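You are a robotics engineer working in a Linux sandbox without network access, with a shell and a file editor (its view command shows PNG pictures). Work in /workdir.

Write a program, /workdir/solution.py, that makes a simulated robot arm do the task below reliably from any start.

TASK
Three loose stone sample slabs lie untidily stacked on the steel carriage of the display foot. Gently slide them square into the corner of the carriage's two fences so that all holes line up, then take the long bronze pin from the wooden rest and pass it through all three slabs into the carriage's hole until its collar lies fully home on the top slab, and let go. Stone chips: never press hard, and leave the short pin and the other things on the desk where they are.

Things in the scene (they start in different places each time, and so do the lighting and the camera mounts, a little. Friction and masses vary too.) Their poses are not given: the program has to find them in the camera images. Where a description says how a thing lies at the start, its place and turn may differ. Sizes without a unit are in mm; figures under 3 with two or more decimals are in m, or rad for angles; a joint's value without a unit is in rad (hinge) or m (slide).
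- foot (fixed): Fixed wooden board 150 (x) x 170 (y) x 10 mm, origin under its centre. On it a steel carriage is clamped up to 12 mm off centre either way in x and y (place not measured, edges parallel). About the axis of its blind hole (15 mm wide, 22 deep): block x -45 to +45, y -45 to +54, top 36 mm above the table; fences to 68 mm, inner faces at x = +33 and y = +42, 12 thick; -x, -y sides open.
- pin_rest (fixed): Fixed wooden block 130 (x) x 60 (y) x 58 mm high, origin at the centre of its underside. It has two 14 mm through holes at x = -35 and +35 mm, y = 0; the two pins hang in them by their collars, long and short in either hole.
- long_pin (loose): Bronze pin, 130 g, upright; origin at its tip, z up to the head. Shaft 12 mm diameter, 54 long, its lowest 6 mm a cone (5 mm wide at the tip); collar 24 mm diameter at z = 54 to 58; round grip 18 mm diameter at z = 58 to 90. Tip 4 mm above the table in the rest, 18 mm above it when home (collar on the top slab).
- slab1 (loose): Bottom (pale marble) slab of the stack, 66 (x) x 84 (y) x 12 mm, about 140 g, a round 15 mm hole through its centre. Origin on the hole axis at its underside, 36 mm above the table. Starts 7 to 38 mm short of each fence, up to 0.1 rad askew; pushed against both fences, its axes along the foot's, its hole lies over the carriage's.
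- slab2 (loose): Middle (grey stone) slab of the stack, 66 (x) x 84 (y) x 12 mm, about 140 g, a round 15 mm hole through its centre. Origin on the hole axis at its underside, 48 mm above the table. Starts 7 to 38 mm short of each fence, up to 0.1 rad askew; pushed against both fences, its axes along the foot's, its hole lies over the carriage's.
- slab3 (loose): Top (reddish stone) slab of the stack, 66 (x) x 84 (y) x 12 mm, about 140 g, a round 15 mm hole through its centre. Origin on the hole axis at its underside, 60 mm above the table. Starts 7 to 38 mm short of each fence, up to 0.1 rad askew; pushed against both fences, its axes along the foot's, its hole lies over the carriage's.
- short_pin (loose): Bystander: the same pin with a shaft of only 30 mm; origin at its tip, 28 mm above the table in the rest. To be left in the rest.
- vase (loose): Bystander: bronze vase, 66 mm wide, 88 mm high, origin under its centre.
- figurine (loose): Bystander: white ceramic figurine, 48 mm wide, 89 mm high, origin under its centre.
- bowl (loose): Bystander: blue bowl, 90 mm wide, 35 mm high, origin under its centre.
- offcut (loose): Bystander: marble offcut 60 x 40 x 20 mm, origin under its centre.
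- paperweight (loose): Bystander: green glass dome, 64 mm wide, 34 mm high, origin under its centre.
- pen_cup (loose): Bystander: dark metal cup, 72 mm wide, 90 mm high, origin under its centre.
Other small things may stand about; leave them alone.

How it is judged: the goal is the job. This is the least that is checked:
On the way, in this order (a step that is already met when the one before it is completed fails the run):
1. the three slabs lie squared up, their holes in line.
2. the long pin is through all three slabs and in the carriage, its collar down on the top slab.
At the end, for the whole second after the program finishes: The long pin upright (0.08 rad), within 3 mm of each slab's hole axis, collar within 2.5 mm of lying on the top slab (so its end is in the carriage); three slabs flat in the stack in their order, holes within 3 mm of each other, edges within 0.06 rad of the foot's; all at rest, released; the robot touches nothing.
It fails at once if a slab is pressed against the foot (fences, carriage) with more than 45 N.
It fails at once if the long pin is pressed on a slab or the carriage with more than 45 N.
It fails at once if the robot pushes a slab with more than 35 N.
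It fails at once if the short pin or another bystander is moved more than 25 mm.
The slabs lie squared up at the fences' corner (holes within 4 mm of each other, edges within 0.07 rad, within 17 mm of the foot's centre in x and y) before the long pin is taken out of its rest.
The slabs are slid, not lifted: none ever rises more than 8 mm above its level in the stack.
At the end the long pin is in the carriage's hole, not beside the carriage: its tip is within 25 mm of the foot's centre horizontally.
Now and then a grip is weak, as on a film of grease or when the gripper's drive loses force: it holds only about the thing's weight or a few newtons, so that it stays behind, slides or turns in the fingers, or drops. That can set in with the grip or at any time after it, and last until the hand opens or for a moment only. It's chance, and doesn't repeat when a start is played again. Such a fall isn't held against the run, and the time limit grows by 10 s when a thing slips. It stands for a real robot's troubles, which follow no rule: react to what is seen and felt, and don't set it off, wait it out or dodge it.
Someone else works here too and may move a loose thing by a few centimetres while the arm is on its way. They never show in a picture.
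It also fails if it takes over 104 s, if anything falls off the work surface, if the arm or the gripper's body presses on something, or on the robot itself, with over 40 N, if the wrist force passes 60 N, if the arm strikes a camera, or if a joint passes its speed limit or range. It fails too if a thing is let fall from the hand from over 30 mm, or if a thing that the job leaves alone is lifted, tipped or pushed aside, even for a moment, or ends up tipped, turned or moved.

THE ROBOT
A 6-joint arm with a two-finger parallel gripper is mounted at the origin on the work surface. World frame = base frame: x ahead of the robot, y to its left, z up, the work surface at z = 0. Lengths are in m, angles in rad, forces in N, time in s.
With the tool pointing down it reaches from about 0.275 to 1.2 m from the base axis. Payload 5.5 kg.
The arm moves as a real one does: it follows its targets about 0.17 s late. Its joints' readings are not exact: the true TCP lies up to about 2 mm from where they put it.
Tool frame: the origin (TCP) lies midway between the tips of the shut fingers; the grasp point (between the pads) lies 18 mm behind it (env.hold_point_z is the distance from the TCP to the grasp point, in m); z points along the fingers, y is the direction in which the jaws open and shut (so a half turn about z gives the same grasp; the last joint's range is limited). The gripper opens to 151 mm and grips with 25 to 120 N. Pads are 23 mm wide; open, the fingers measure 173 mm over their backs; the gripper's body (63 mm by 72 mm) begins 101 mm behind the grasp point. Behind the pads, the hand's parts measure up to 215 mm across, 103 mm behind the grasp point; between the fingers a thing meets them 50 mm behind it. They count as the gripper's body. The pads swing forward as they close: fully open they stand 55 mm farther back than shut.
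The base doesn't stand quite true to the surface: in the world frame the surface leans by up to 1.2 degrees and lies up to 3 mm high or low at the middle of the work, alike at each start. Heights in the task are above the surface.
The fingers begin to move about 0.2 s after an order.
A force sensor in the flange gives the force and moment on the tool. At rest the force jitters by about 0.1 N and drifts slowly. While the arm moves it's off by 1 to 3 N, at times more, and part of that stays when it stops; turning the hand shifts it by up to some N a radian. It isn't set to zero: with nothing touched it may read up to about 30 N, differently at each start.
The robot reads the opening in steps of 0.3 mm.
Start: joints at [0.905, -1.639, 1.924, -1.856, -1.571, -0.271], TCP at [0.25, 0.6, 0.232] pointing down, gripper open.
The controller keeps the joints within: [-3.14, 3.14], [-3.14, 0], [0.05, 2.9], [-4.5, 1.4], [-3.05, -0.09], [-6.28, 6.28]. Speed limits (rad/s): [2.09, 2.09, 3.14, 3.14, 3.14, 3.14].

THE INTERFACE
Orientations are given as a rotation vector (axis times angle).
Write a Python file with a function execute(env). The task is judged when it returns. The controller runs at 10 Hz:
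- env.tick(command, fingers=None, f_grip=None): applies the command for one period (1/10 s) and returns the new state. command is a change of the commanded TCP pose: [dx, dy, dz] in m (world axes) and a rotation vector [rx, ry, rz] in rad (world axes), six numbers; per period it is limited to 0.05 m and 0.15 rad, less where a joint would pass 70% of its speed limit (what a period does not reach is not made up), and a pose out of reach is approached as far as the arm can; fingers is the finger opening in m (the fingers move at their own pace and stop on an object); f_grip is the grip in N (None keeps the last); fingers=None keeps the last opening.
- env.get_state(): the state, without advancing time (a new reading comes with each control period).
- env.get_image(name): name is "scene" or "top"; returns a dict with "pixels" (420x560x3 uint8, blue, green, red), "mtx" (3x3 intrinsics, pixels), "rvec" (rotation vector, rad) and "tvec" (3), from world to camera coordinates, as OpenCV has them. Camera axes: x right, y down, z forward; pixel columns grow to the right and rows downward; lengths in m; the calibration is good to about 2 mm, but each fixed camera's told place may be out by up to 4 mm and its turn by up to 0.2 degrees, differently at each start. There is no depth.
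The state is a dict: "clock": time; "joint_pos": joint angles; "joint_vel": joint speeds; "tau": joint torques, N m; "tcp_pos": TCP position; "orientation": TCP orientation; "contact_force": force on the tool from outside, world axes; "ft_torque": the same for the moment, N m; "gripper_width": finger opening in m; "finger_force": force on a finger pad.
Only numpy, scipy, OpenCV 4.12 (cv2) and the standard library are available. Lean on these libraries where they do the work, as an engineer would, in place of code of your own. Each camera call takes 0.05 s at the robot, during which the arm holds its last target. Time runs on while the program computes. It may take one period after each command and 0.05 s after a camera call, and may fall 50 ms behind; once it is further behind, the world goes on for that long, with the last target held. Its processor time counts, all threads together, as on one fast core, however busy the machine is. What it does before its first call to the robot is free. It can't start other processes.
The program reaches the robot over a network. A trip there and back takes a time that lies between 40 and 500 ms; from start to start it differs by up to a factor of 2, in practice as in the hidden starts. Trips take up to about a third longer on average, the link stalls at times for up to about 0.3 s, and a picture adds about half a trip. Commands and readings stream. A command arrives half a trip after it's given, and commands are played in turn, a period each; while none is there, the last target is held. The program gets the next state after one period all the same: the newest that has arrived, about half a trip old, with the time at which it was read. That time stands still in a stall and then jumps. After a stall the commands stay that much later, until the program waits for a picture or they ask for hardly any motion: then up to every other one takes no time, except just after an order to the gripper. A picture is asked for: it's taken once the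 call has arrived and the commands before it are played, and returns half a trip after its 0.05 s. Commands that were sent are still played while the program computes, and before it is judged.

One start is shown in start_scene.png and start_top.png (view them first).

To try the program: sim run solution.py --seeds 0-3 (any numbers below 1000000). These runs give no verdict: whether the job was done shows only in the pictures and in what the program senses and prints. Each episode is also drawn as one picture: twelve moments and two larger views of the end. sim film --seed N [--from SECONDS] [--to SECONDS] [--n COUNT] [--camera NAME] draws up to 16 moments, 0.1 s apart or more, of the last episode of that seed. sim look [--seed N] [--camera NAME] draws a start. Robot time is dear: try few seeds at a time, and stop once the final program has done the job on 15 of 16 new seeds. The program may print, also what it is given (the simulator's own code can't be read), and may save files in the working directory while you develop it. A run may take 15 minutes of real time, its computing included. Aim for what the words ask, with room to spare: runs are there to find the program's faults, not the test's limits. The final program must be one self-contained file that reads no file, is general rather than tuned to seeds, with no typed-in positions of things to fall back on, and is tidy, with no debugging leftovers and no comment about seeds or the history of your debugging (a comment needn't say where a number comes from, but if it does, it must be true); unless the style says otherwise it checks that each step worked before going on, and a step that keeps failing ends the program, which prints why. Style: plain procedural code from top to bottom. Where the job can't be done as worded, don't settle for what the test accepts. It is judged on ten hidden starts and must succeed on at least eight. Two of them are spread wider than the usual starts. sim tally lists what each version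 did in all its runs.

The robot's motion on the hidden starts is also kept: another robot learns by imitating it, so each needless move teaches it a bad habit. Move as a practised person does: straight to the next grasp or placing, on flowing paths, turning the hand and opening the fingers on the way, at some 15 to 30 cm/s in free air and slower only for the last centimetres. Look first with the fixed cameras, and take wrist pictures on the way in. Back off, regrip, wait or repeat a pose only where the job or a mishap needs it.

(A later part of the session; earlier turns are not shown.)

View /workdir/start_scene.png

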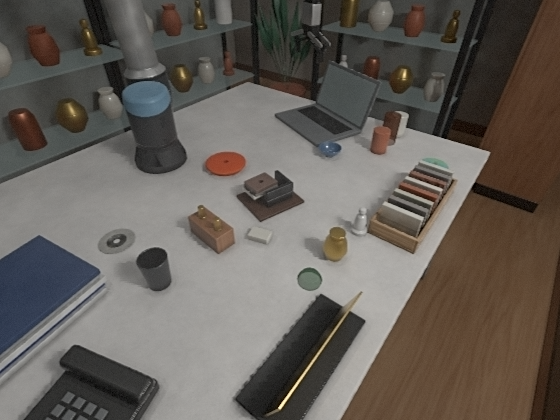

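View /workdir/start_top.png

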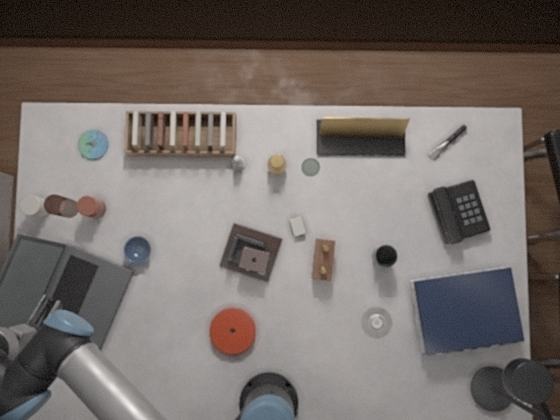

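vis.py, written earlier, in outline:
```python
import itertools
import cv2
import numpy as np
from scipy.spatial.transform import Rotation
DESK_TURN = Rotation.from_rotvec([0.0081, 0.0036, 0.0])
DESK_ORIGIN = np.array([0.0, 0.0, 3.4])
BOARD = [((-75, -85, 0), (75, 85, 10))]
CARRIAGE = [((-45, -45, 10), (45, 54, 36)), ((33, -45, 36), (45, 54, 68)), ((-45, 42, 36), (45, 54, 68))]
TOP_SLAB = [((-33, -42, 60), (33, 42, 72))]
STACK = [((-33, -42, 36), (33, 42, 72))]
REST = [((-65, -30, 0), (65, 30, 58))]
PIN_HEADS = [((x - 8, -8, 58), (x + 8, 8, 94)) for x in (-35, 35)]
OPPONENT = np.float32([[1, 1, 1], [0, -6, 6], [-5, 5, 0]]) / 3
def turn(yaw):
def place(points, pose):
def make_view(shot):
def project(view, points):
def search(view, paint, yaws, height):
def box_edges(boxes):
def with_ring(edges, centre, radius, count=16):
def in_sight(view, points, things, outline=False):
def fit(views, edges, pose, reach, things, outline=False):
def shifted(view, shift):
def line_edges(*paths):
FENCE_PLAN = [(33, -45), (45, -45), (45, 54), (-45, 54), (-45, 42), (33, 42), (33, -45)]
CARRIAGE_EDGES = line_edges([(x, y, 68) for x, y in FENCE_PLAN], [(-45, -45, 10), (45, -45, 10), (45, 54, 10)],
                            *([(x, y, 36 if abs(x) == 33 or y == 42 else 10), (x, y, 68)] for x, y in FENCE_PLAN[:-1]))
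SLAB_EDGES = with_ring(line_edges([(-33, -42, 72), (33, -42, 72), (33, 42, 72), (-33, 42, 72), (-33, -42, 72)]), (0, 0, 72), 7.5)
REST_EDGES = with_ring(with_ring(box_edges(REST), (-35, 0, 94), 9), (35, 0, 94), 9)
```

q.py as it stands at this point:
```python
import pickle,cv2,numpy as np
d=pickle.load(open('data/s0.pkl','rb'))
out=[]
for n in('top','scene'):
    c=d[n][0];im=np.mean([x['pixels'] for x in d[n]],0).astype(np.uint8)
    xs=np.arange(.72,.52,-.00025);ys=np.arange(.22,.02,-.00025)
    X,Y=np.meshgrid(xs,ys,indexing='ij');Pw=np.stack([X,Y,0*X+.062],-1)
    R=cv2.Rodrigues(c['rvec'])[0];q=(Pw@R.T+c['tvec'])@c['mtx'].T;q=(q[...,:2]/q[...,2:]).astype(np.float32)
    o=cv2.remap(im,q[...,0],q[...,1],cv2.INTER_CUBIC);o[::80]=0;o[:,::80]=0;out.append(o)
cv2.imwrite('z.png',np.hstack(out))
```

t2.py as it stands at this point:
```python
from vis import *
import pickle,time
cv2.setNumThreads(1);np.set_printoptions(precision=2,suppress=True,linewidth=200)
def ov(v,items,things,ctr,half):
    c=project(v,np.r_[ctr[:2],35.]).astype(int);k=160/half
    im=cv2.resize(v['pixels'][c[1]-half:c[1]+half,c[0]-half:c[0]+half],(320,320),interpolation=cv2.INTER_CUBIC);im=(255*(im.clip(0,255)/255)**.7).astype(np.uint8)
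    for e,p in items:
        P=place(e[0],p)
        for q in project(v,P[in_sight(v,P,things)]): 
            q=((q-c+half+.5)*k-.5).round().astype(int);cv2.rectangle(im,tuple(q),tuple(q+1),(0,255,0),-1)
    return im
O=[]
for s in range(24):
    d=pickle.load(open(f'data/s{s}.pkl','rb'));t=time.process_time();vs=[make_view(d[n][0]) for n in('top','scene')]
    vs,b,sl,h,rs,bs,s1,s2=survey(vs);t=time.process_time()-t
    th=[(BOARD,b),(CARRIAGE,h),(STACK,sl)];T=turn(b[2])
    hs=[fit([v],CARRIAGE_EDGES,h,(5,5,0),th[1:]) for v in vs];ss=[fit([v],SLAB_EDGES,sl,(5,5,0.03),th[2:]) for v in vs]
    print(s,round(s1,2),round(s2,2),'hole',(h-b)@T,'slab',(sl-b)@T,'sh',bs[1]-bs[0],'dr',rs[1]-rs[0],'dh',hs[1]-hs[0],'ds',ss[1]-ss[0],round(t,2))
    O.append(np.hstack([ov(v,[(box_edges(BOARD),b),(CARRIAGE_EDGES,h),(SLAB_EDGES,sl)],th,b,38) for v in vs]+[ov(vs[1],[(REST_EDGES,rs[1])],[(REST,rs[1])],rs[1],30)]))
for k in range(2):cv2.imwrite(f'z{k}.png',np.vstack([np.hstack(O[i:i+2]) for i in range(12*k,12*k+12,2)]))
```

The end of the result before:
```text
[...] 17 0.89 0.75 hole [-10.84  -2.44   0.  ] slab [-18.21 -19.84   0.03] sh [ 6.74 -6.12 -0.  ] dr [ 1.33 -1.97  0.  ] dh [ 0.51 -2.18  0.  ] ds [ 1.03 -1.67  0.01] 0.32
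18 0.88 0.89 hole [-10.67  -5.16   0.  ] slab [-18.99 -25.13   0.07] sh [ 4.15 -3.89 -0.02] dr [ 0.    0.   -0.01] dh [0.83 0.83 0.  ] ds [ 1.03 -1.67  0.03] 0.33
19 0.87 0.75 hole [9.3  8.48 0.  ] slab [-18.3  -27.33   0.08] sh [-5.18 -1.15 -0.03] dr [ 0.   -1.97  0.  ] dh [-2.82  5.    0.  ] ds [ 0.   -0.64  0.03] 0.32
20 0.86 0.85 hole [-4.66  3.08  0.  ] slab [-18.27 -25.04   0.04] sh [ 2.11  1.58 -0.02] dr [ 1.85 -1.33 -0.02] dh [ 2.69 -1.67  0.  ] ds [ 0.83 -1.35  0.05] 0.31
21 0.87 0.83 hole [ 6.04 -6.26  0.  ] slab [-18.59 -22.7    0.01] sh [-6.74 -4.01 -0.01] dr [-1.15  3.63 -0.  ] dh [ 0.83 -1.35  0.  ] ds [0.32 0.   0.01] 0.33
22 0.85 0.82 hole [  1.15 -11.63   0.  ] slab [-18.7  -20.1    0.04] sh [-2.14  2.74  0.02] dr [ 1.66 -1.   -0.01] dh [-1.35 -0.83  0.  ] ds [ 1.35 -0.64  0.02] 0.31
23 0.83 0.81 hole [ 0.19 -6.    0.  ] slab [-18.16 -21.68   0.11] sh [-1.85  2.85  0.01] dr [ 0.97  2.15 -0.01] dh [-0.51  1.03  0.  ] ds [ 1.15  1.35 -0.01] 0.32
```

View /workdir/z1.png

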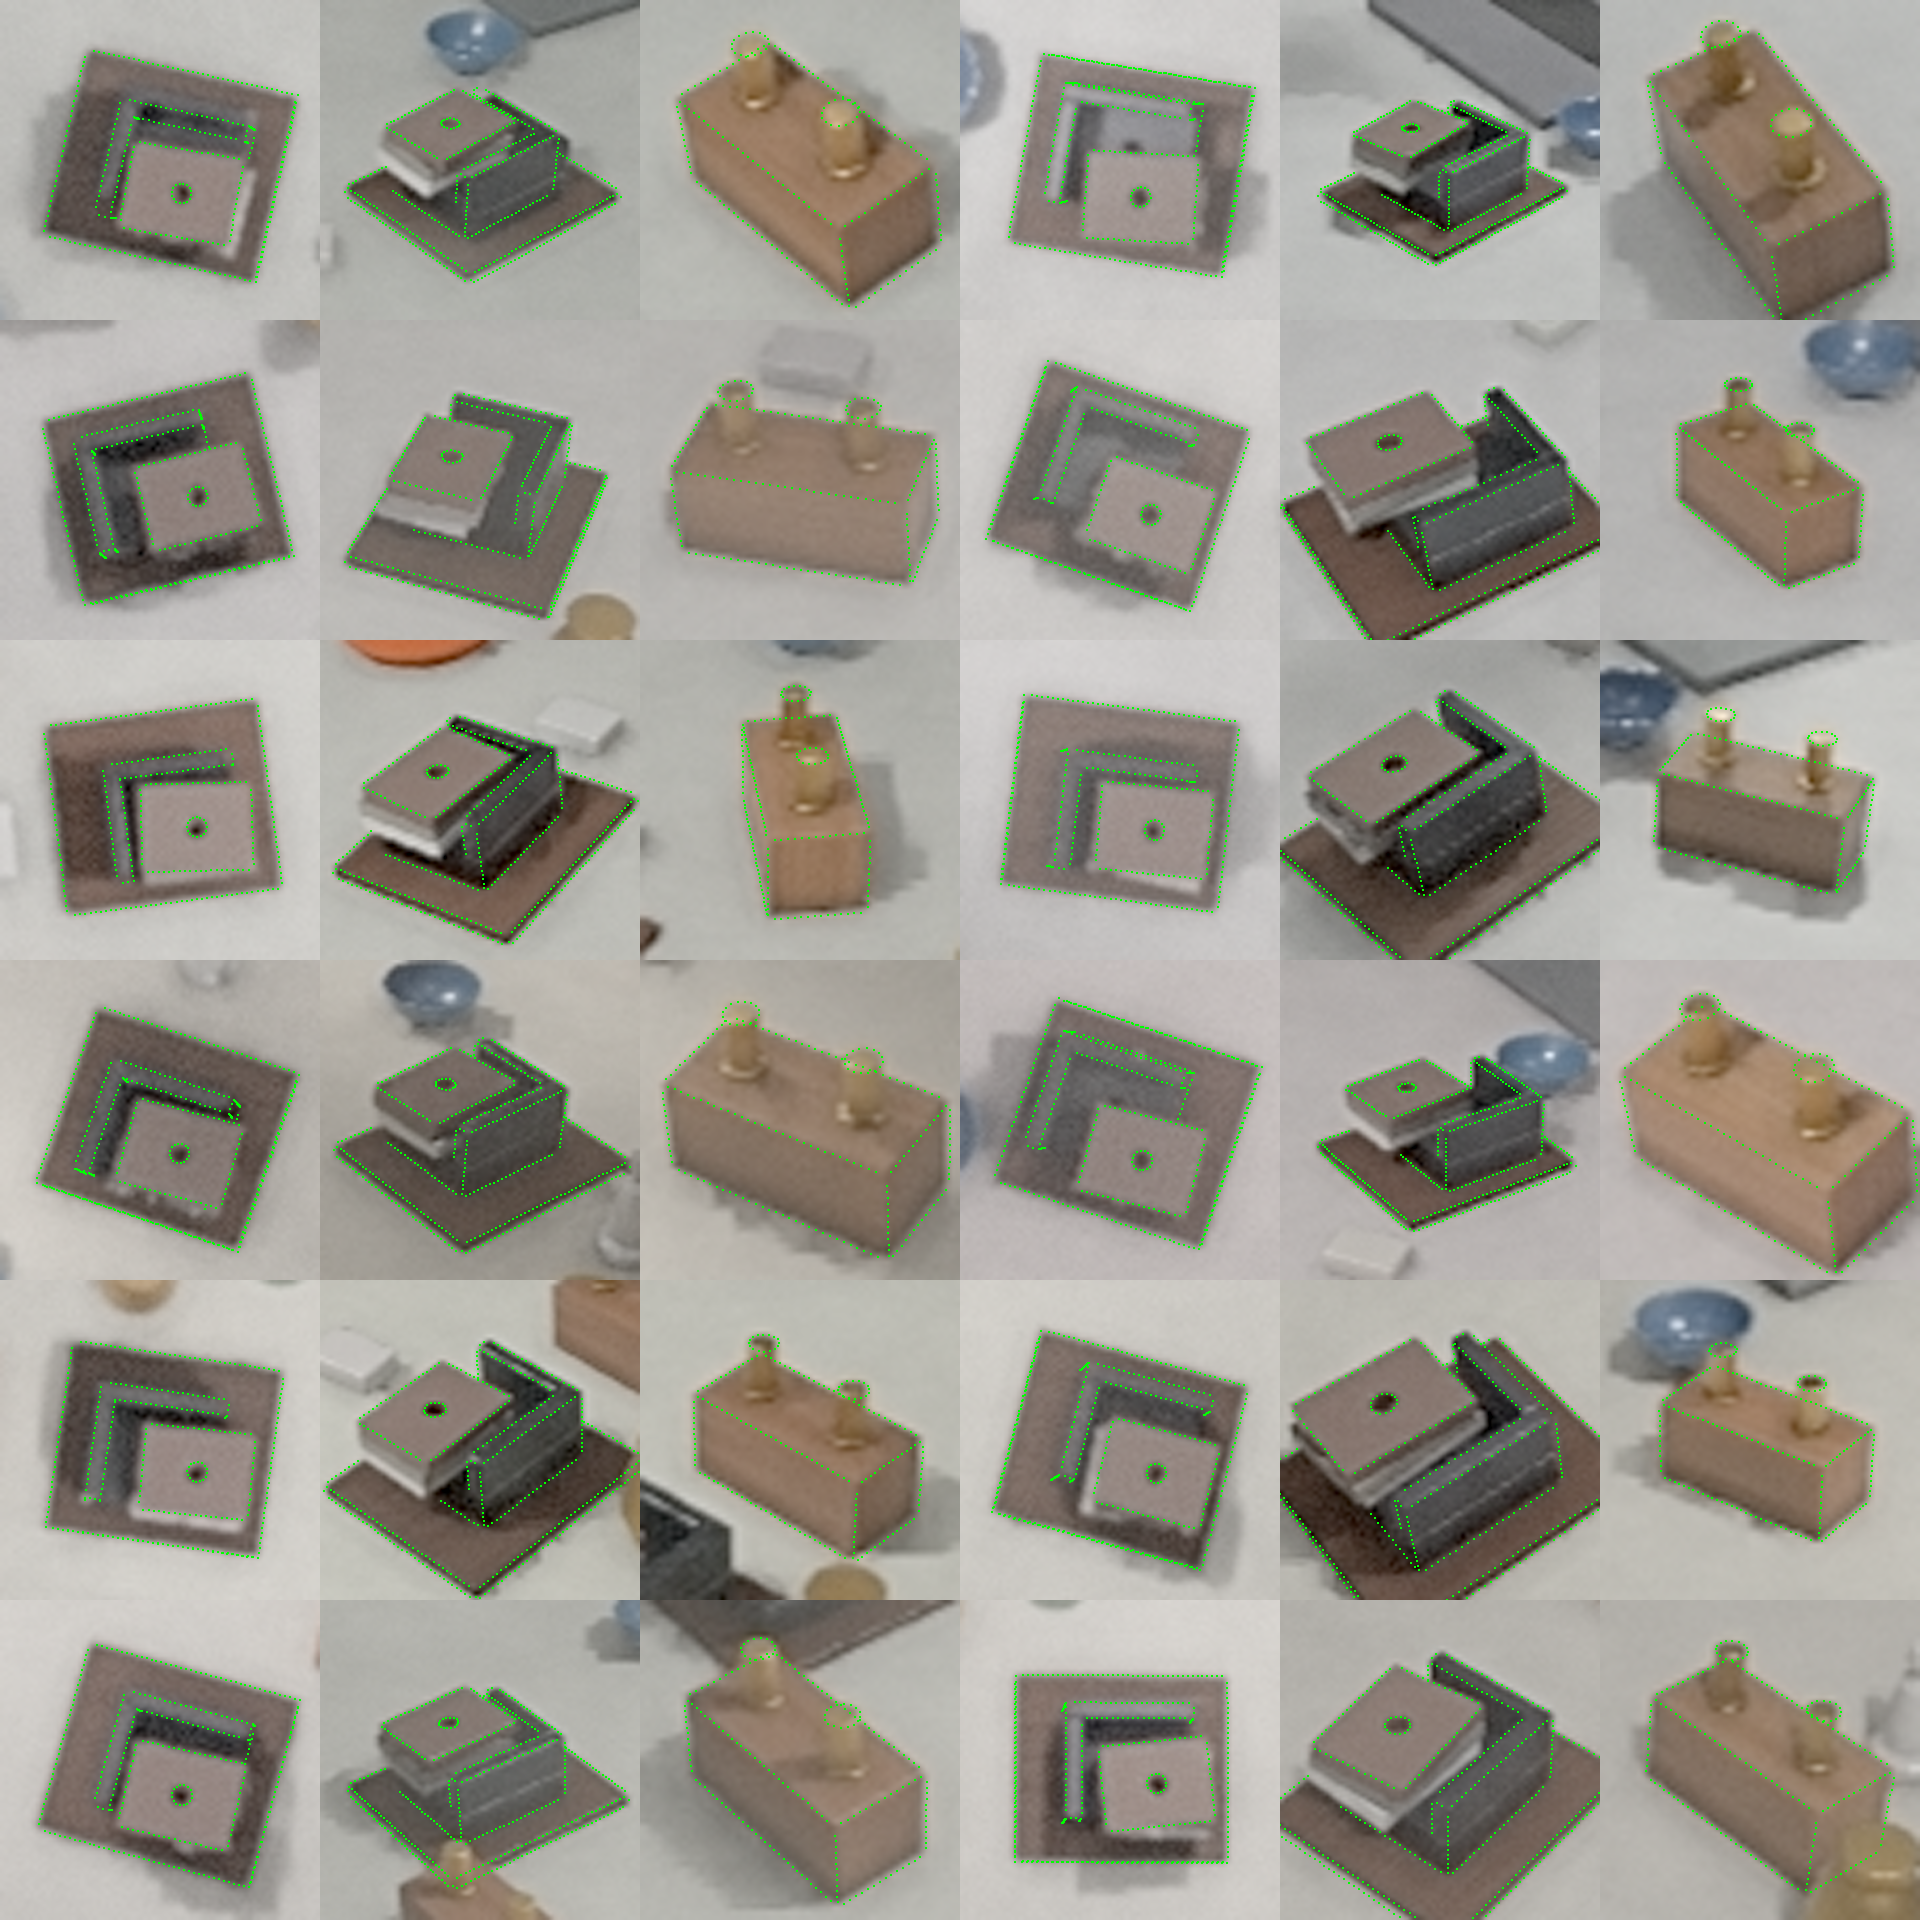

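```bash
cd /workdir; cat > q.py <<'E'
from vis import *
import pickle
O=[]
for s in [1,2,5,8,12,14,19,22]:
    d=pickle.load(open(f'data/s{s}.pkl','rb'));vs=[make_view(d[n][0]) for n in('top','scene')]
    vs,b,*_=survey(vs);r=[]
    for v in vs:
        c=project(v,np.r_[b[:2],35.]).astype(int);h=38
        p=cv2.GaussianBlur(v['pixels'],(0,0),.8);desk=np.median(p[c[1]-2*h:c[1]+2*h,c[0]-2*h:c[0]+2*h],(0,1))
        p=p[c[1]-h:c[1]+h,c[0]-h:c[0]+h]/desk
        red=(p[...,2]-.5*(p[...,0]+p[...,1]))/(p.mean(2)+.1)
        m=np.clip(np.maximum(red/.12,(p.mean(2)-.55)/.25),0,1)
        r+=[cv2.resize(np.clip(p*200,0,255).astype(np.uint8),(228,228)),cv2.cvtColor(cv2.resize((m*255).astype(np.uint8),(228,228)),cv2.COLOR_GRAY2BGR)]
    O.append(np.hstack(r))
cv2.imwrite('z.png',np.vstack([np.hstack(O[i:i+2]) for i in range(0,8,2)]))
E
python3 q.py
```

View /workdir/z.png

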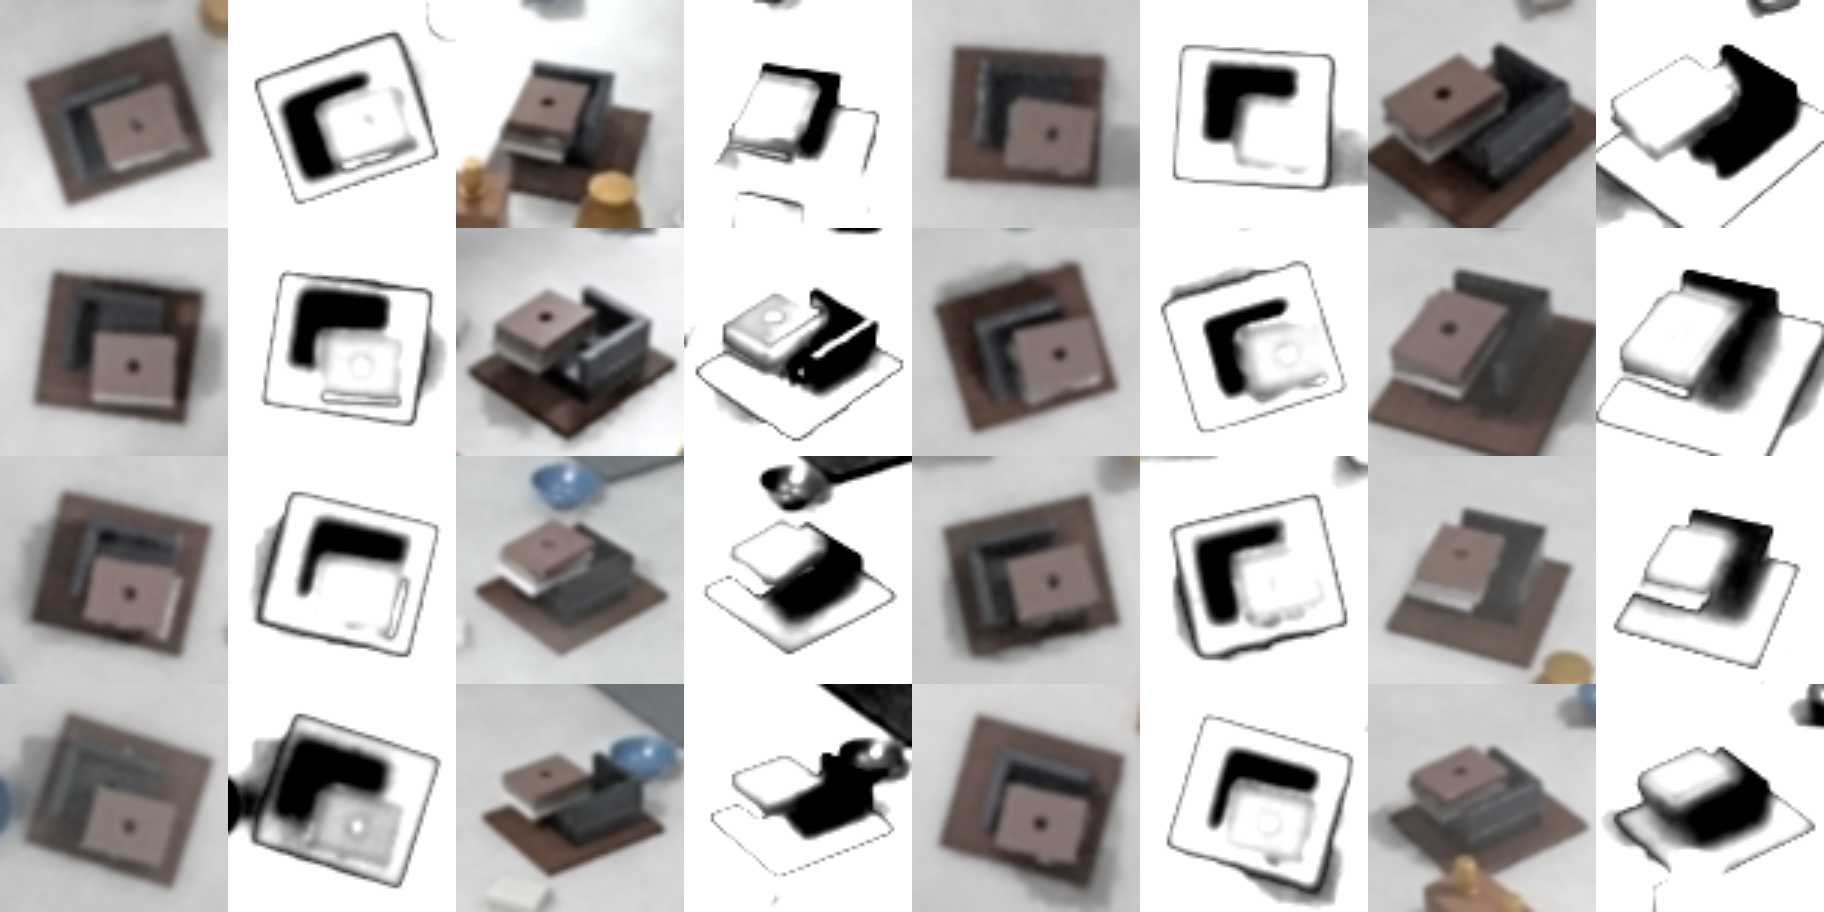

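```bash
cd /workdir; cat > vis.py <<'E'
import itertools

import cv2
import numpy as np
from scipy.spatial.transform import Rotation

# The desk's lean and height in the robot's base frame: a calibration, measured by touch.
DESK_TURN = Rotation.from_rotvec([0.0081, 0.0036, 0.0])
DESK_ORIGIN = np.array([0.0, 0.0, 3.4])

# Shapes, as lists of boxes (low corner, high corner) in their own frames.
BOARD = [((-75, -85, 0), (75, 85, 10))]
CARRIAGE = [((-45, -45, 10), (45, 54, 36)), ((33, -45, 36), (45, 54, 68)), ((-45, 42, 36), (45, 54, 68))]
STACK = [((-33, -42, 36), (33, 42, 72))]
REST = [((-65, -30, 0), (65, 30, 58))]
PIN_HEADS = [((x - 6, -6, 58), (x + 6, 6, 94)) for x in (-35, 35)]
FENCE_PLAN = [(33, -45), (45, -45), (45, 54), (-45, 54), (-45, 42), (33, 42), (33, -45)]

# Turns blue, green, red into brightness and two emphasised colour differences.
OPPONENT = np.float32([[1, 1, 1], [0, -6, 6], [-5, 5, 0]]) / 3


def turn(yaw):
    return np.array([[np.cos(yaw), -np.sin(yaw), 0], [np.sin(yaw), np.cos(yaw), 0], [0, 0, 1]])


def place(points, pose):
    """Points of a thing's own frame on the desk, the thing standing at pose = (x, y, yaw)."""
    return np.asarray(points, float) @ turn(pose[2]).T + [pose[0], pose[1], 0]


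def corners(box):
    return np.array(list(itertools.product(*zip(*box))), float)


def rectangle(box, height):
    (x0, y0, _), (x1, y1, _) = box
    return [(x0, y0, height), (x1, y0, height), (x1, y1, height), (x0, y1, height), (x0, y0, height)]


def circle(x, radius, height):
    return [(x + radius * np.cos(a), radius * np.sin(a), height) for a in np.linspace(0, 2 * np.pi, 17)]


def edges_along(*paths):
    """Points spread along polylines, each with the line's direction there."""
    edges = []
    for path in paths:
        for a, b in zip(np.array(path[:-1], float), path[1:]):
            length = np.linalg.norm(b - a)
            count = max(1, int(length / 4) - 1)
            edges += [(a + (b - a) * (i + 1) / (count + 1), (b - a) / length) for i in range(count)]
    return np.array(edges)


BOARD_EDGES = edges_along(rectangle(BOARD[0], 0), rectangle(BOARD[0], 10))
CARRIAGE_EDGES = edges_along([(x, y, 68) for x, y in FENCE_PLAN], rectangle(CARRIAGE[0], 10),
                             *([(x, y, 36), (x, y, 68)] for x, y in FENCE_PLAN[1:]))
SLAB_EDGES = edges_along(rectangle(STACK[0], 72), circle(0, 7.5, 72))
REST_EDGES = edges_along(rectangle(REST[0], 0), rectangle(REST[0], 58), circle(-35, 9, 94), circle(35, 9, 94),
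                         *([(x, y, 0), (x, y, 58)] for x in (-65, 65) for y in (-30, 30)))


def make_view(shot, shift=(0, 0)):
    camera = Rotation.from_rotvec(np.ravel(shot["rvec"]))
    rotation = (camera * DESK_TURN).as_matrix()
    origin = camera.apply(DESK_ORIGIN) + 1000 * np.ravel(shot["tvec"])
    pixels = shot["pixels"].astype(np.float32)
    smooth = cv2.GaussianBlur(pixels, (0, 0), 0.6)
    opponent = cv2.transform(smooth, OPPONENT)
    return {"pixels": smooth, "eye": -rotation.T @ origin, "matrix": shot["mtx"] @ np.c_[rotation, origin],
            "slopes": [cv2.Sobel(opponent, -1, 1, 0, scale=1 / 8), cv2.Sobel(opponent, -1, 0, 1, scale=1 / 8)]}


def shifted(view, shift):
    """The view corrected so that what it showed at p + shift lies at p."""
    matrix = view["matrix"].copy()
    matrix[:, 3] += matrix[:, :2] @ shift[:2]
    return dict(view, matrix=matrix, eye=view["eye"] - [shift[0], shift[1], 0])


def project(view, points):
    image = points @ view["matrix"][:, :3].T + view["matrix"][:, 3]
    return (image[..., :2] / image[..., 2:]).astype(np.float32)


def sample(view, points):
    """Colours at an array of rows of points."""
    return cv2.remap(view["pixels"], project(view, points), None, cv2.INTER_LINEAR, borderMode=cv2.BORDER_REPLICATE)


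def search(view, paint, yaws, height):
    """Match score and coarse pose of a thing anywhere within reach; paint lists (boxes, offset, colour)."""
    low, step = np.array([150.0, -650.0]), 5.0
    grid = np.mgrid[low[0]:950:step, low[1]:650:step]
    plan = sample(view, np.dstack([*grid, np.full_like(grid[0], height)]))
    plan = cv2.transform(np.log((plan + 10) / (np.median(plan, (0, 1)) + 10)), OPPONENT)
    half = int(np.abs(corners(paint[0][0][0]))[0, :2] @ [0.71, 0.71] / step) + 3
    best = -1.0, None
    for yaw in yaws:
        template = np.full((2 * half + 1, 2 * half + 1, 3), 160, np.float32)
        for boxes, offset, colour in paint:
            for box in boxes:
                outline = place(np.add(rectangle(box, 0), offset), (0, 0, yaw))
                cv2.fillConvexPoly(template, np.int32(16 * (outline[:, 1::-1] / step + half)), colour, shift=4)
        template = cv2.GaussianBlur(cv2.transform(np.log((template + 10) / 170), OPPONENT), (0, 0), 0.8)
        _, score, _, spot = cv2.minMaxLoc(cv2.matchTemplate(plan, template, cv2.TM_CCOEFF_NORMED))
        if score > best[0]:
            best = score, np.r_[low + step * (np.array(spot[::-1]) + half), yaw]
    return best


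def in_sight(view, points, things, outline=False):
    """Which points none of the (boxes, pose) things hides; for an outline, none lies behind them either."""
    seen = np.ones(len(points), bool)
    for boxes, pose in things:
        start = (points - [pose[0], pose[1], 0]) @ turn(pose[2])
        ray = (view["eye"] - points) @ turn(pose[2])
        for low, high in boxes:
            a, b = (np.add(low, 0.02) - start) / ray, (np.subtract(high, 0.02) - start) / ray
            enter, leave = np.minimum(a, b).max(1), np.maximum(a, b).min(1)
            seen &= (enter > leave) | ((leave < 0) & (not outline))
    return seen


def visible(view, edges, pose, things, outline=False):
    """The view, the edge points it shows and their directions in its picture."""
    points = place(edges[:, 0], pose)
    along = project(view, place(edges.sum(1), pose)) - project(view, points)
    seen = in_sight(view, points, things, outline)
    return view, points[seen], along[seen]


def fit(edge_sets, pose, reach):
    """The pose within reach (x, y, yaw) of the given one that lays the edges on the strongest colour steps."""
    edge_sets = [(view, (points - [pose[0], pose[1], 0]) @ turn(pose[2]), along)
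                 for view, points, along in edge_sets if len(points)]
    reach = np.array(reach, float)
    count = 2 * max(3, int(reach[0] / 2)) + 1
    while reach[0] > 0.3:
        steps = np.linspace(-1, 1, count)
        shifts = np.array(list(itertools.product(steps * reach[0], steps * reach[1], [0])))
        yaws = np.unique(np.linspace(-1, 1, 5) * reach[2])
        scores = np.zeros((len(yaws), len(shifts)))
        for (view, points, along), (row, yaw) in itertools.product(edge_sets, enumerate(yaws)):
            where = project(view, place(points, pose + [0, 0, yaw]) + shifts[:, None])
            du, dv = (cv2.remap(slope, where, None, cv2.INTER_CUBIC) for slope in view["slopes"])
            across = du * along[:, 1, None] - dv * along[:, 0, None]
            scores[row] += np.log1p(np.linalg.norm(across, axis=2) / 8).sum(1)
        row, column = np.unravel_index(scores.argmax(), scores.shape)
        pose = pose + shifts[column] + [0, 0, yaws[row]]
        reach, count = reach * [2.5 / count, 2.5 / count, 0.4], 7
    return pose


def silhouette(view, boxes, pose, origin, size):
    mask = np.zeros((size, size), np.uint8)
    for box in boxes:
        hull = cv2.convexHull(np.int32(16 * (project(view, place(corners(box), pose)) - origin)))
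        cv2.fillConvexPoly(mask, hull, 1, shift=4)
    return mask


def find_steel(views, board, slab):
    """Coarse pose of the carriage: where it covers the most dark, not reddish pixels."""
    poses = [np.r_[place([x, y, 0], board)[:2], board[2]] for x in range(-12, 13, 3) for y in range(-12, 13, 3)]
    scores, size = np.zeros(len(poses)), 121
    for view in views:
        centre = np.round(project(view, np.r_[board[:2], 35]))
        patch = cv2.getRectSubPix(np.uint8(view["pixels"]), (size, size), centre.tolist()).astype(np.float32)
        patch /= np.median(patch, (0, 1))
        bright = patch.mean(2)
        red = (patch[..., 2] - patch[..., :2].mean(2)) / (bright + 0.1)
        steel = 0.5 - np.clip(np.maximum(red / 0.12, (bright - 0.55) / 0.25), 0, 1)
        origin = centre - size // 2
        steel[silhouette(view, STACK, slab, origin, size) > 0] = 0
        scores += [np.sum(steel * silhouette(view, CARRIAGE, pose, origin, size)) for pose in poses]
    return poses[scores.argmax()]


def survey(top, scene):
    """Poses of the carriage's hole, the top slab and the rest, and each camera's offset from them."""
    foot_paint = [(BOARD, 0, (50, 52, 68)), (CARRIAGE, 0, (55, 55, 55)), (STACK, -22, (100, 104, 124))]
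    rest_paint = [(REST, 0, (80, 102, 140)), (PIN_HEADS, 0, (90, 135, 165))]
    foot_score, board = search(top, foot_paint, np.arange(-np.pi, np.pi, np.pi / 16), 20)
    rest_score, rest = search(top, rest_paint, np.arange(-np.pi / 2, np.pi / 2, np.pi / 16), 58)
    board = fit([visible(top, BOARD_EDGES, board, [(BOARD, board)], True)], board, (10, 10, 0.14))
    rest = fit([visible(top, REST_EDGES, rest, [(REST, rest)])], rest, (10, 10, 0.16))
    slab = np.r_[place([-22, -22, 0], board)[:2], board[2]]
    slab = fit([visible(top, SLAB_EDGES, slab, [])], slab, (24, 24, 0.14))

    things = [(BOARD, board), (STACK, slab), (REST + PIN_HEADS, rest)]
    foot_edges = [visible(scene, BOARD_EDGES, board, things + [(CARRIAGE, board)], True),
                  visible(scene, SLAB_EDGES, slab, things)]
    gap = fit(foot_edges + [visible(scene, REST_EDGES, rest, things)], np.zeros(3), (20, 20, 0))
    foot_gap = fit([(shifted(scene, gap), *edges[1:]) for edges in foot_edges], np.zeros(3), (3, 3, 0)) + gap
    views = [top, shifted(scene, foot_gap)]
    hole0 = find_steel(views, board, slab)
    hole = fit([visible(view, CARRIAGE_EDGES, hole0, things + [(CARRIAGE, hole0)]) for view in views], hole0, (3, 3, 0))
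    rest2 = fit([visible(shifted(scene, gap), REST_EDGES, rest, things)], rest, (4, 4, 0.02)) + gap - foot_gap
    return views, board, slab, hole, [rest, rest2], [0*gap, foot_gap], foot_score, (hole-hole0)@turn(board[2])
E
sed -i 's/survey(vs)/survey(*vs)/; s/round(s2,2)/s2/; s/box_edges(BOARD)/BOARD_EDGES/; s/e\[0\],p/e[:,0],p/; s/fit(\[v\],CARRIAGE_EDGES,h,(5,5,0),th\[1:\])/fit([visible(v,CARRIAGE_EDGES,h,th)],h,(3,3,0))/; s/fit(\[v\],SLAB_EDGES,sl,(5,5,0.03),th\[2:\])/fit([visible(v,SLAB_EDGES,sl,th)],sl,(3,3,.02))/' t2.py;  OMP_NUM_THREADS=1 python3 t2.py
```

View /workdir/z0.png

```text
0 0.92 [1.76 2.09 0.  ] hole [10.76  8.09  0.  ] slab [-19.8  -26.12   0.03] sh [-9.59  1.05  0.  ] dr [ 3.51  2.86 -0.  ] dh [0.23 1.16 0.  ] ds [0.   0.39 0.01] 0.35
1 0.86 [-0.18  1.11  0.  ] hole [-12.18   7.11   0.  ] slab [-20.63 -20.34  -0.  ] sh [ 5.39 -9.64  0.  ] dr [ 0.43 -0.43 -0.01] dh [-1.54  2.15  0.  ] ds [ 0.64 -0.64  0.  ] 0.34
2 0.9 [4.43 0.52 0.  ] hole [7.43 3.52 0.  ] slab [-19.38 -21.94  -0.1 ] sh [-6.75  1.11  0.  ] dr [-1.    0.31 -0.01] dh [ 0.39 -2.87  0.  ] ds [ 0.77 -2.    0.02] 0.34
3 0.86 [ 4.18 -1.9   0.  ] hole [10.18  4.1   0.  ] slab [-18.67 -17.73  -0.04] sh [0.43 1.21 0.  ] dr [ 0.17 -0.48  0.01] dh [-2.39  1.29  0.  ] ds [ 0.64 -1.1  -0.02] 0.33
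4 0.88 [1.05 1.54 0.  ] hole [ 7.05 10.54  0.  ] slab [-20.55 -21.96   0.05] sh [-1.28  3.49  0.  ] dr [-1.38  1.39 -0.  ] dh [ 2.33 -1.52  0.  ] ds [ 0.23  0.26 -0.01] 0.33
5 0.88 [ 3.32 -0.13  0.  ] hole [12.32  2.87  0.  ] slab [-19.55 -22.22   0.08] sh [-0.29 -1.33  0.  ] dr [ 2.16 -0.79  0.  ] dh [1.23 0.77 0.  ] ds [ 0.48 -0.64  0.01] 0.33
6 0.9 [0.67 1.31 0.  ] hole [-11.33 -10.69   0.  ] slab [-21.65 -21.56  -0.09] sh [1.59 3.95 0.  ] dr [ 0.37  0.3  -0.  ] dh [ 1. -1.  0.] ds [ 1.   -0.48  0.04] 0.34
7 0.87 [2.98 1.05 0.  ] hole [-0.02 -4.95  0.  ] slab [-17.33 -22.95   0.01] sh [-0.23  3.9   0.  ] dr [-0.83  0.17 -0.01] dh [-1.1   4.46  0.  ] ds [-0.23 -0.71  0.01] 0.32
8 0.88 [1.16 1.85 0.  ] hole [-4.84 -1.15  0.  ] slab [-19.7  -23.61  -0.09] sh [ 5.52 -1.64  0.  ] dr [ 2.51 -3.14 -0.01] dh [ 4.38 -0.87  0.  ] ds [ 0.64 -1.77  0.01] 0.33
9 0.87 [4.42 2.54 0.  ] hole [-1.58 -0.46  0.  ] slab [-19.19 -22.75   0.09] sh [-9.69  3.67  0.  ] dr [ 2.03 -1.96  0.  ] dh [ 1.07 -2.1   0.  ] ds [ 0.23 -1.    0.  ] 0.33
10 0.91 [-2.82 -4.17  0.  ] hole [  0.18 -10.17   0.  ] slab [-19.86 -23.08  -0.05] sh [2.26 2.18 0.  ] dr [0.47 0.81 0.01] dh [1.36 0.87 0.  ] ds [-0.26 -0.36  0.01] 0.32
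11 0.86 [ 1.42 -0.69  0.  ] hole [ 1.42 -3.69  0.  ] slab [-19.42 -18.73   0.01] sh [ 2.34 -1.84  0.  ] dr [ 1.38  0.3  -0.02] dh [1.52 1.13 0.  ] ds [ 0.13 -0.52 -0.01] 0.32
12 0.91 [ 4.81 -2.21  0.  ] hole [  7.81 -14.21   0.  ] slab [-20.24 -22.     0.05] sh [ 3.99 -9.33  0.  ] dr [ 0.69  2.77 -0.01] dh [-0.46 -0.97  0.  ] ds [ 1.1  -2.48  0.03] 0.32
13 0.85 [1.79 1.42 0.  ] hole [10.79 -4.58  0.  ] slab [-20.38 -23.13   0.09] sh [-3.46 -2.28  0.  ] dr [-1.29  1.08 -0.01] dh [ 1.71 -1.    0.  ] ds [ 2.   -1.38  0.01] 0.32
14 0.86 [1.88 2.74 0.  ] hole [1.88 5.74 0.  ] slab [-19.16 -23.38   0.  ] sh [0.23 0.95 0.  ] dr [-0.3  -1.46  0.01] dh [-1.13  5.23  0.  ] ds [ 0.52 -0.52  0.01] 0.33
15 0.89 [ 4.9  -0.61  0.  ] hole [10.9   5.39  0.  ] slab [-17.84 -23.45   0.02] sh [ 2.69 -3.1   0.  ] dr [ 0.    0.43 -0.02] dh [-2.48  1.03  0.  ] ds [ 0.26 -2.   -0.02] 0.33
16 0.88 [2.91 0.23 0.  ] hole [ -9.09 -11.77   0.  ] slab [-19.95 -22.62  -0.09] sh [6.05 4.74 0.  ] dr [ 1.56 -1.56 -0.01] dh [-0.71  1.23  0.  ] ds [ 1.48 -0.39  0.01] 0.33
17 0.89 [0.68 0.85 0.  ] hole [-11.32  -2.15   0.  ] slab [-18.71 -19.11   0.02] sh [ 7.72 -6.85  0.  ] dr [ 0.48 -1.21  0.  ] dh [-0.36 -1.    0.  ] ds [ 0.36 -0.87  0.01] 0.33
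18 0.89 [0.76 0.5  0.  ] hole [-11.24  -5.5    0.  ] slab [-20.1  -24.47   0.03] sh [ 4.61 -3.26  0.  ] dr [-0.31 -0.81 -0.01] dh [0.33 1.03 0.  ] ds [ 1.   -2.26  0.03] 0.33
19 0.87 [ 4.42 -3.27  0.  ] hole [10.42  8.73  0.  ] slab [-18.71 -26.71   0.05] sh [-5.97 -0.64  0.  ] dr [ 0.96 -2.52 -0.  ] dh [-1.38  4.82  0.  ] ds [ 0.87 -1.    0.02] 0.32
20 0.87 [ 1.34 -2.59  0.  ] hole [-4.66  3.41  0.  ] slab [-18.79 -23.99   0.  ] sh [2.54 1.38 0.  ] dr [ 1.21 -1.21 -0.02] dh [ 2.61 -1.77  0.  ] ds [ 0.36 -1.36  0.03] 0.33
21 0.88 [3.88 2.6  0.  ] hole [ 0.88 -6.4   0.  ] slab [-19.01 -22.92  -0.01] sh [-6.67 -4.13  0.  ] dr [-0.98  3.56 -0.  ] dh [ 0.61 -1.52  0.  ] ds [0.13 0.48 0.01] 0.33
22 0.86 [1.12 0.21 0.  ] hole [  1.12 -11.79   0.  ] slab [-18.94 -20.43   0.06] sh [-1.46  2.54  0.  ] dr [ 1.   -0.66 -0.01] dh [-2.23 -0.52  0.  ] ds [ 0.64 -0.23  0.02] 0.33
23 0.85 [-3.48 -1.48  0.  ] hole [-12.48  -7.48   0.  ] slab [-18.81 -22.55   0.11] sh [-1.08  4.67  0.  ] dr [ 0.17  0.43 -0.01] dh [-0.71  1.13  0.  ] ds [ 0.23 -0.77  0.  ] 0.33
```

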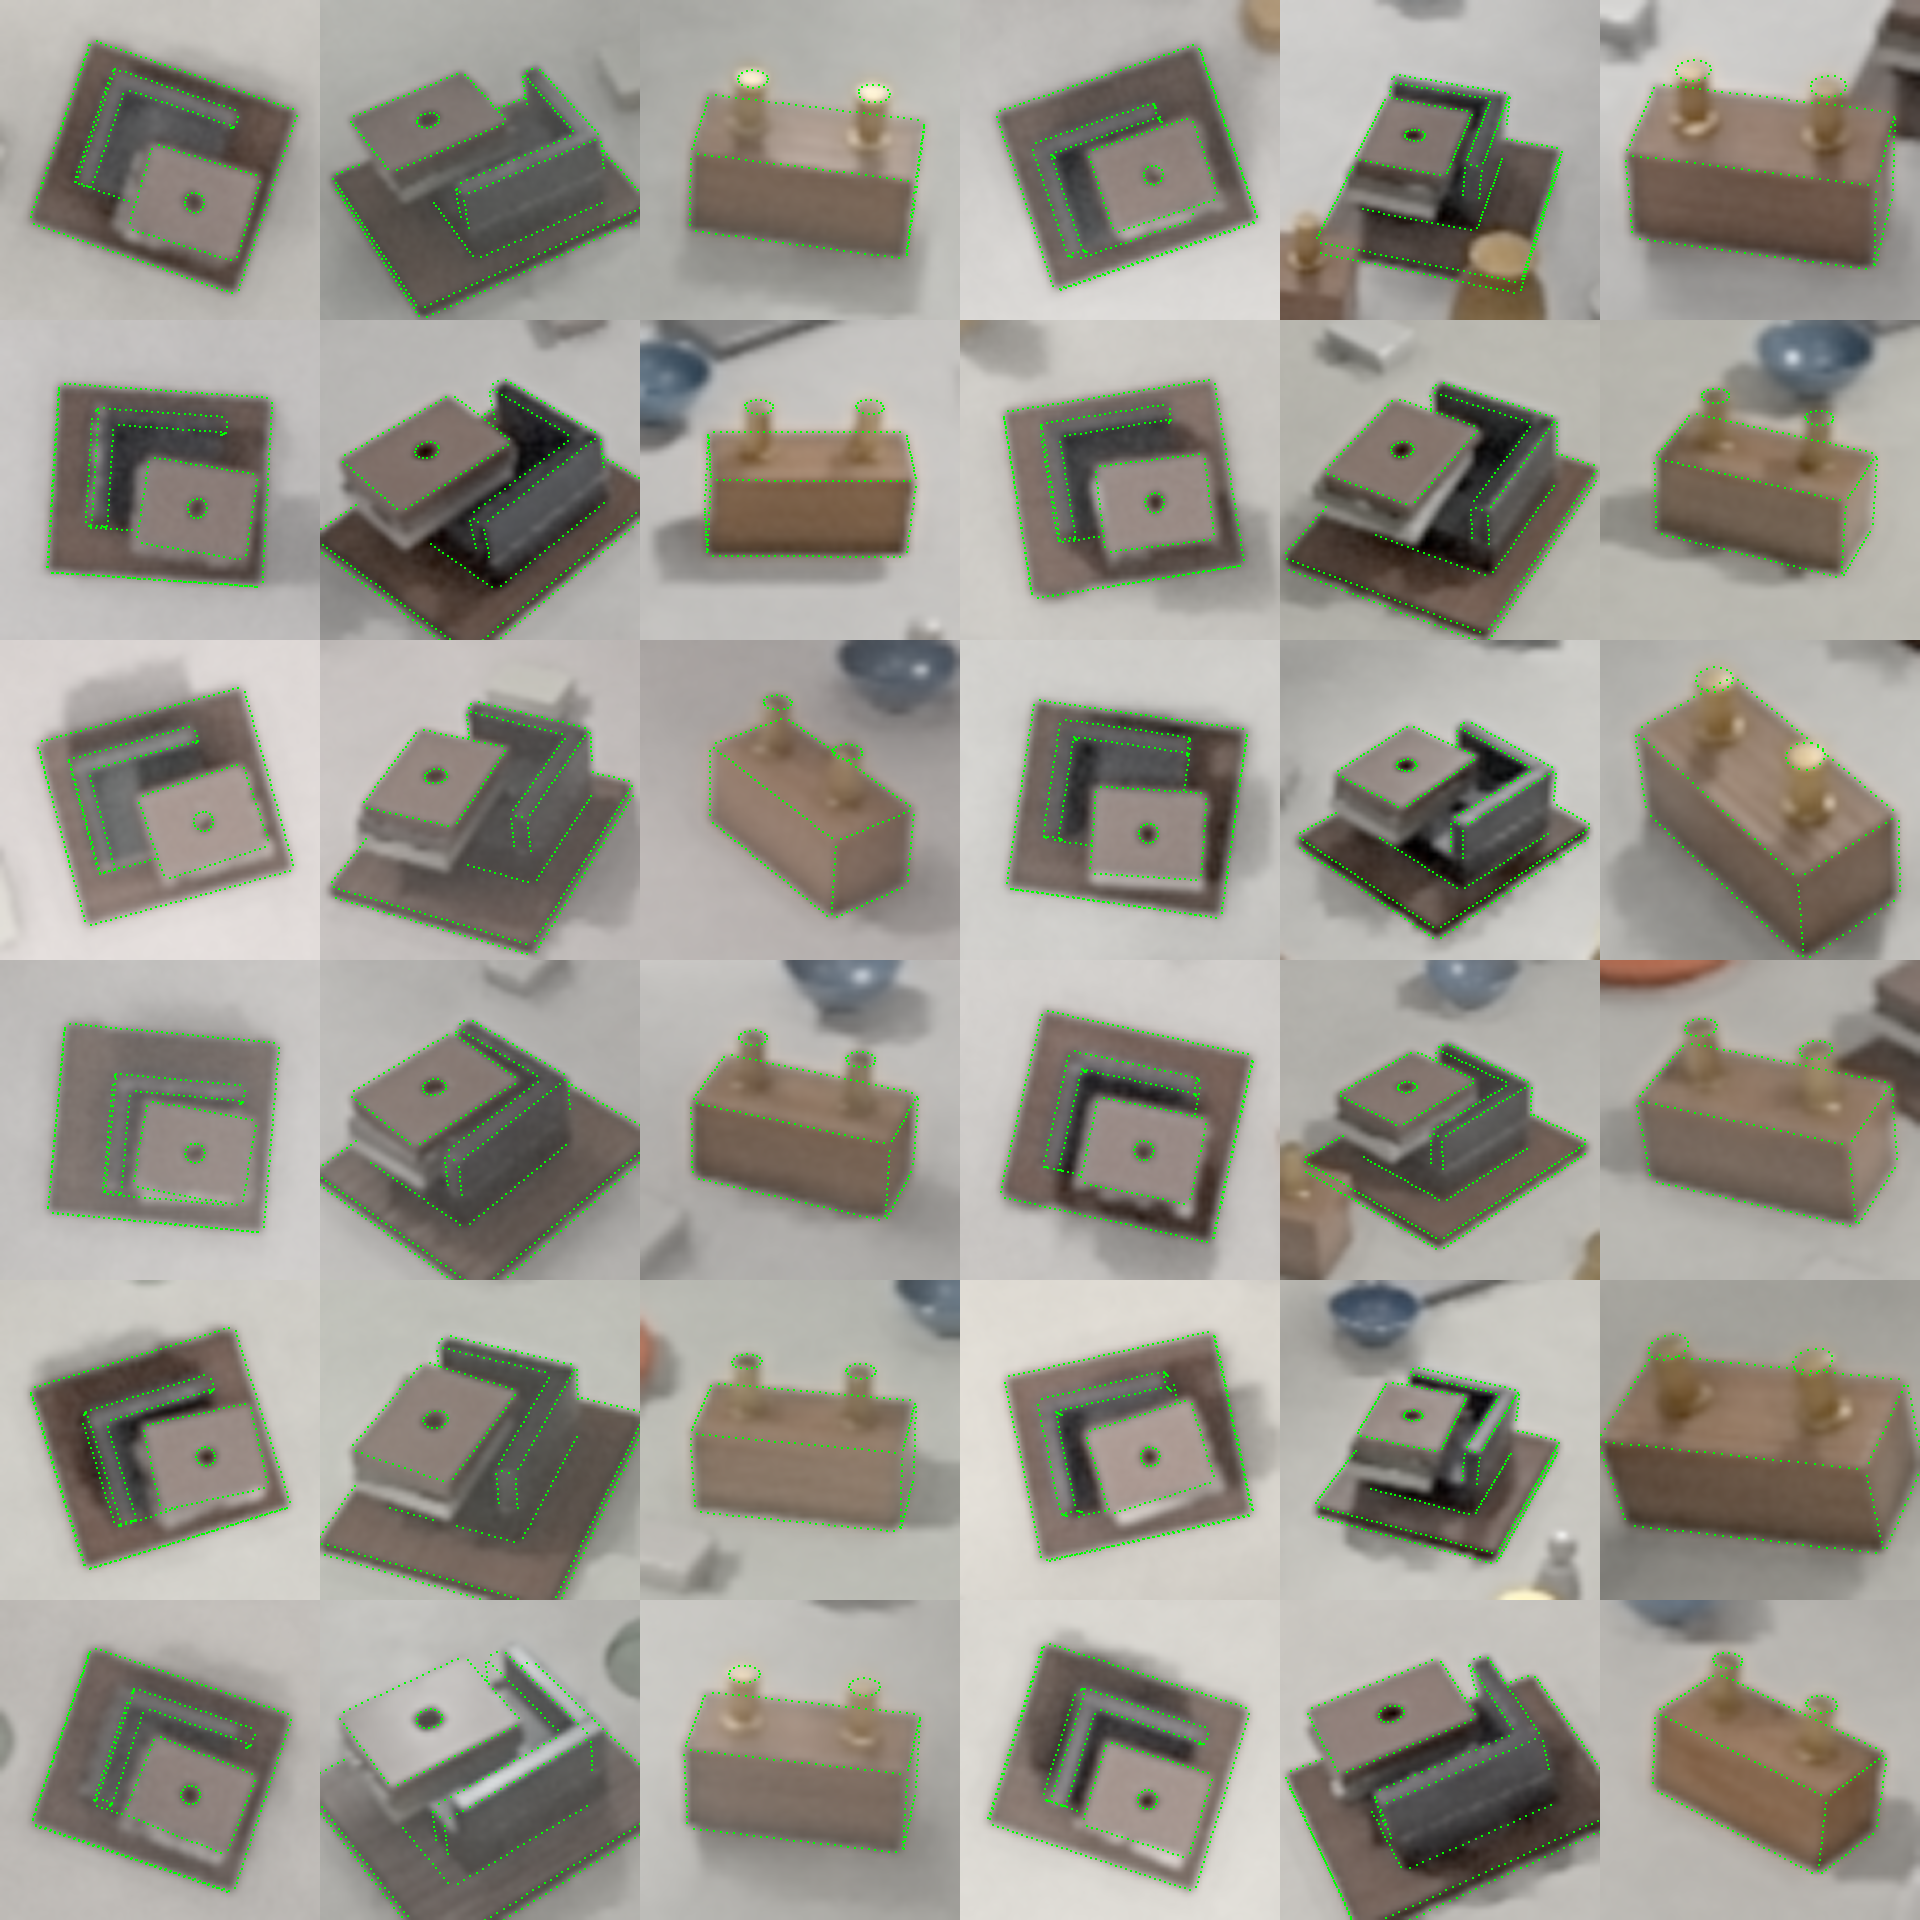

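```bash
cd /workdir; cat > t3.py <<'E'
from vis import *
import pickle
np.set_printoptions(precision=1,suppress=True,linewidth=220)
T=np.array([(10.7,8.5),(-12,6),(10,1.5),(10.5,3),(6.5,11),(12,3),(-11,-10.5),(0,-5),(-4.7,-1),(-1.8,0),(0.5,2.5),(1.5,-3.7),(8,-12),(11,-4),(1.8,4),(11.5,6),(-9,-12),(-11,-2),(-11,-5.5),(10,8),(-4.7,3),(6,-6),(1,-11.6),(0,-6)])
G=np.array([(x,y) for x in range(-12,13,2) for y in range(-12,13,2)],float)
A=[]
for s in range(24):
    d=pickle.load(open(f'data/s{s}.pkl','rb'));vs=[make_view(d[n][0]) for n in('top','scene')]
    vs,board,slab,*_=survey(*vs);size=121
    poses=[np.r_[place([x,y,0],board)[:2],board[2]] for x,y in G];r=[]
    for view in vs:
        centre = np.round(project(view, np.r_[board[:2], 35]))
        patch = cv2.getRectSubPix(np.uint8(view["pixels"]), (size, size), centre.tolist()).astype(np.float32)
        patch /= np.median(patch, (0, 1)); bright = patch.mean(2)
        red = (patch[..., 2] - patch[..., :2].mean(2)) / (bright + 0.1)
        steel = 0.7 - np.clip(np.maximum(red / 0.12, (bright - 0.55) / 0.25), 0, 1)
        origin = centre - size // 2
        steel[silhouette(view, STACK, slab, origin, size) > 0] = 0
        r.append([np.sum(steel * silhouette(view, CARRIAGE, pose, origin, size)) for pose in poses])
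        _,p,al=visible(view,CARRIAGE_EDGES,board,[(CARRIAGE,board),(STACK,slab)])
        where=project(view,p+np.array([np.r_[(q-board)[:2],0] for q in poses])[:,None])
        du, dv = (cv2.remap(slope, where, None, cv2.INTER_CUBIC) for slope in view["slopes"])
        ac=du * al[:, 1, None] - dv * al[:, 0, None]
        r.append(np.log1p(np.linalg.norm(ac, axis=2) / 8).sum(1))
    A.append(r)
A=np.array(A)
for w in[(1,0,0,0),(0,1,0,0),(0,0,1,0),(0,0,0,1),(0,1,0,1),(.2,1,0,1),(.4,1,0,1),(.8,1,0,1),(.2,1,.1,1),(.4,1,.2,1),(.4,1,.1,1)]:
    S=np.einsum('sck,c->sk',A,w);e=np.linalg.norm(G[S.argmax(1)]-T,axis=1)
    far=np.linalg.norm(G[None]-T[:,None],axis=2)>6
    m=(S.max(1)-np.where(far,S,-1e9).max(1))/S.std(1)
    print(w,e,'margin',np.sort(m)[:4].round(2))
E
python3 t3.py
```

```text
(1, 0, 0, 0) [2.6 2.8 2.5 1.1 1.8 1.  7.4 2.2 5.2 0.2 0.7 3.4 0.  1.  2.  2.1 3.  3.6 1.1 4.  3.1 4.5 1.1 4. ] margin [0.  0.1 0.1 0.1]
(0, 1, 0, 0) [ 0.9  0.   4.5 18.3  1.1  1.   1.1 12.   1.6  0.2  0.7  1.5  0.   1.   0.2  0.5  1.   1.   1.1  0.   1.6  2.   1.9  2. ] margin [0.  0.  0.  0.2]
(0, 0, 1, 0) [ 2.8  2.   7.5 12.4  3.6  2.2  3.4  9.4  1.6  7.4 17.   3.5  2.8 20.6  1.8 10.3  5.   2.2  1.1  5.7 10.1 12.2  1.1  6. ] margin [0. 0. 0. 0.]
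(0, 0, 0, 1) [ 0.9  2.   0.5  1.1  1.8  1.   1.8  3.6  4.   2.   0.7  0.6  0.   1.   4.   1.5  2.2  1.   1.1  4.5  2.9 10.   1.1  2. ] margin [0.  0.  0.2 0.2]
(0, 1, 0, 1) [0.9 2.  2.5 1.1 1.8 1.  1.8 1.  3.1 0.2 0.7 0.6 0.  1.  2.  0.5 1.  1.  1.1 0.  1.2 0.  1.1 2. ] margin [0.3 0.5 0.6 0.8]
(0.2, 1, 0, 1) [0.9 0.  0.5 1.1 1.8 1.  1.8 1.  3.1 0.2 0.7 0.6 0.  1.  2.  0.5 1.  1.  1.1 2.  1.2 0.  1.1 2. ] margin [0.3 0.5 0.7 0.7]
(0.4, 1, 0, 1) [0.9 0.  0.5 1.1 1.8 1.  1.1 1.  3.1 0.2 0.7 0.6 0.  1.  2.  0.5 1.  1.  1.1 2.  1.2 0.  1.1 2. ] margin [0.3 0.4 0.6 0.7]
(0.8, 1, 0, 1) [0.9 0.  0.5 1.1 1.8 1.  1.1 1.  3.1 0.2 0.7 0.6 0.  1.  2.  0.5 1.  1.  1.1 4.  1.2 0.  1.1 2. ] margin [0.2 0.3 0.5 0.5]
(0.2, 1, 0.1, 1) [0.9 0.  2.5 1.1 1.8 1.  1.8 1.  3.1 0.2 0.7 0.6 0.  1.  2.  0.5 1.  1.  1.1 2.  1.2 0.  1.1 2. ] margin [0.3 0.5 0.7 0.7]
(0.4, 1, 0.2, 1) [0.9 0.  2.5 1.1 1.8 1.  1.8 1.  3.1 0.2 0.7 0.6 0.  1.  2.  0.5 1.  1.  1.1 2.  1.6 0.  1.1 2. ] margin [0.3 0.3 0.6 0.6]
(0.4, 1, 0.1, 1) [0.9 0.  0.5 1.1 1.8 1.  1.1 1.  3.1 0.2 0.7 0.6 0.  1.  2.  0.5 1.  1.  1.1 2.  1.2 0.  1.1 2. ] margin [0.3 0.4 0.6 0.6]
```

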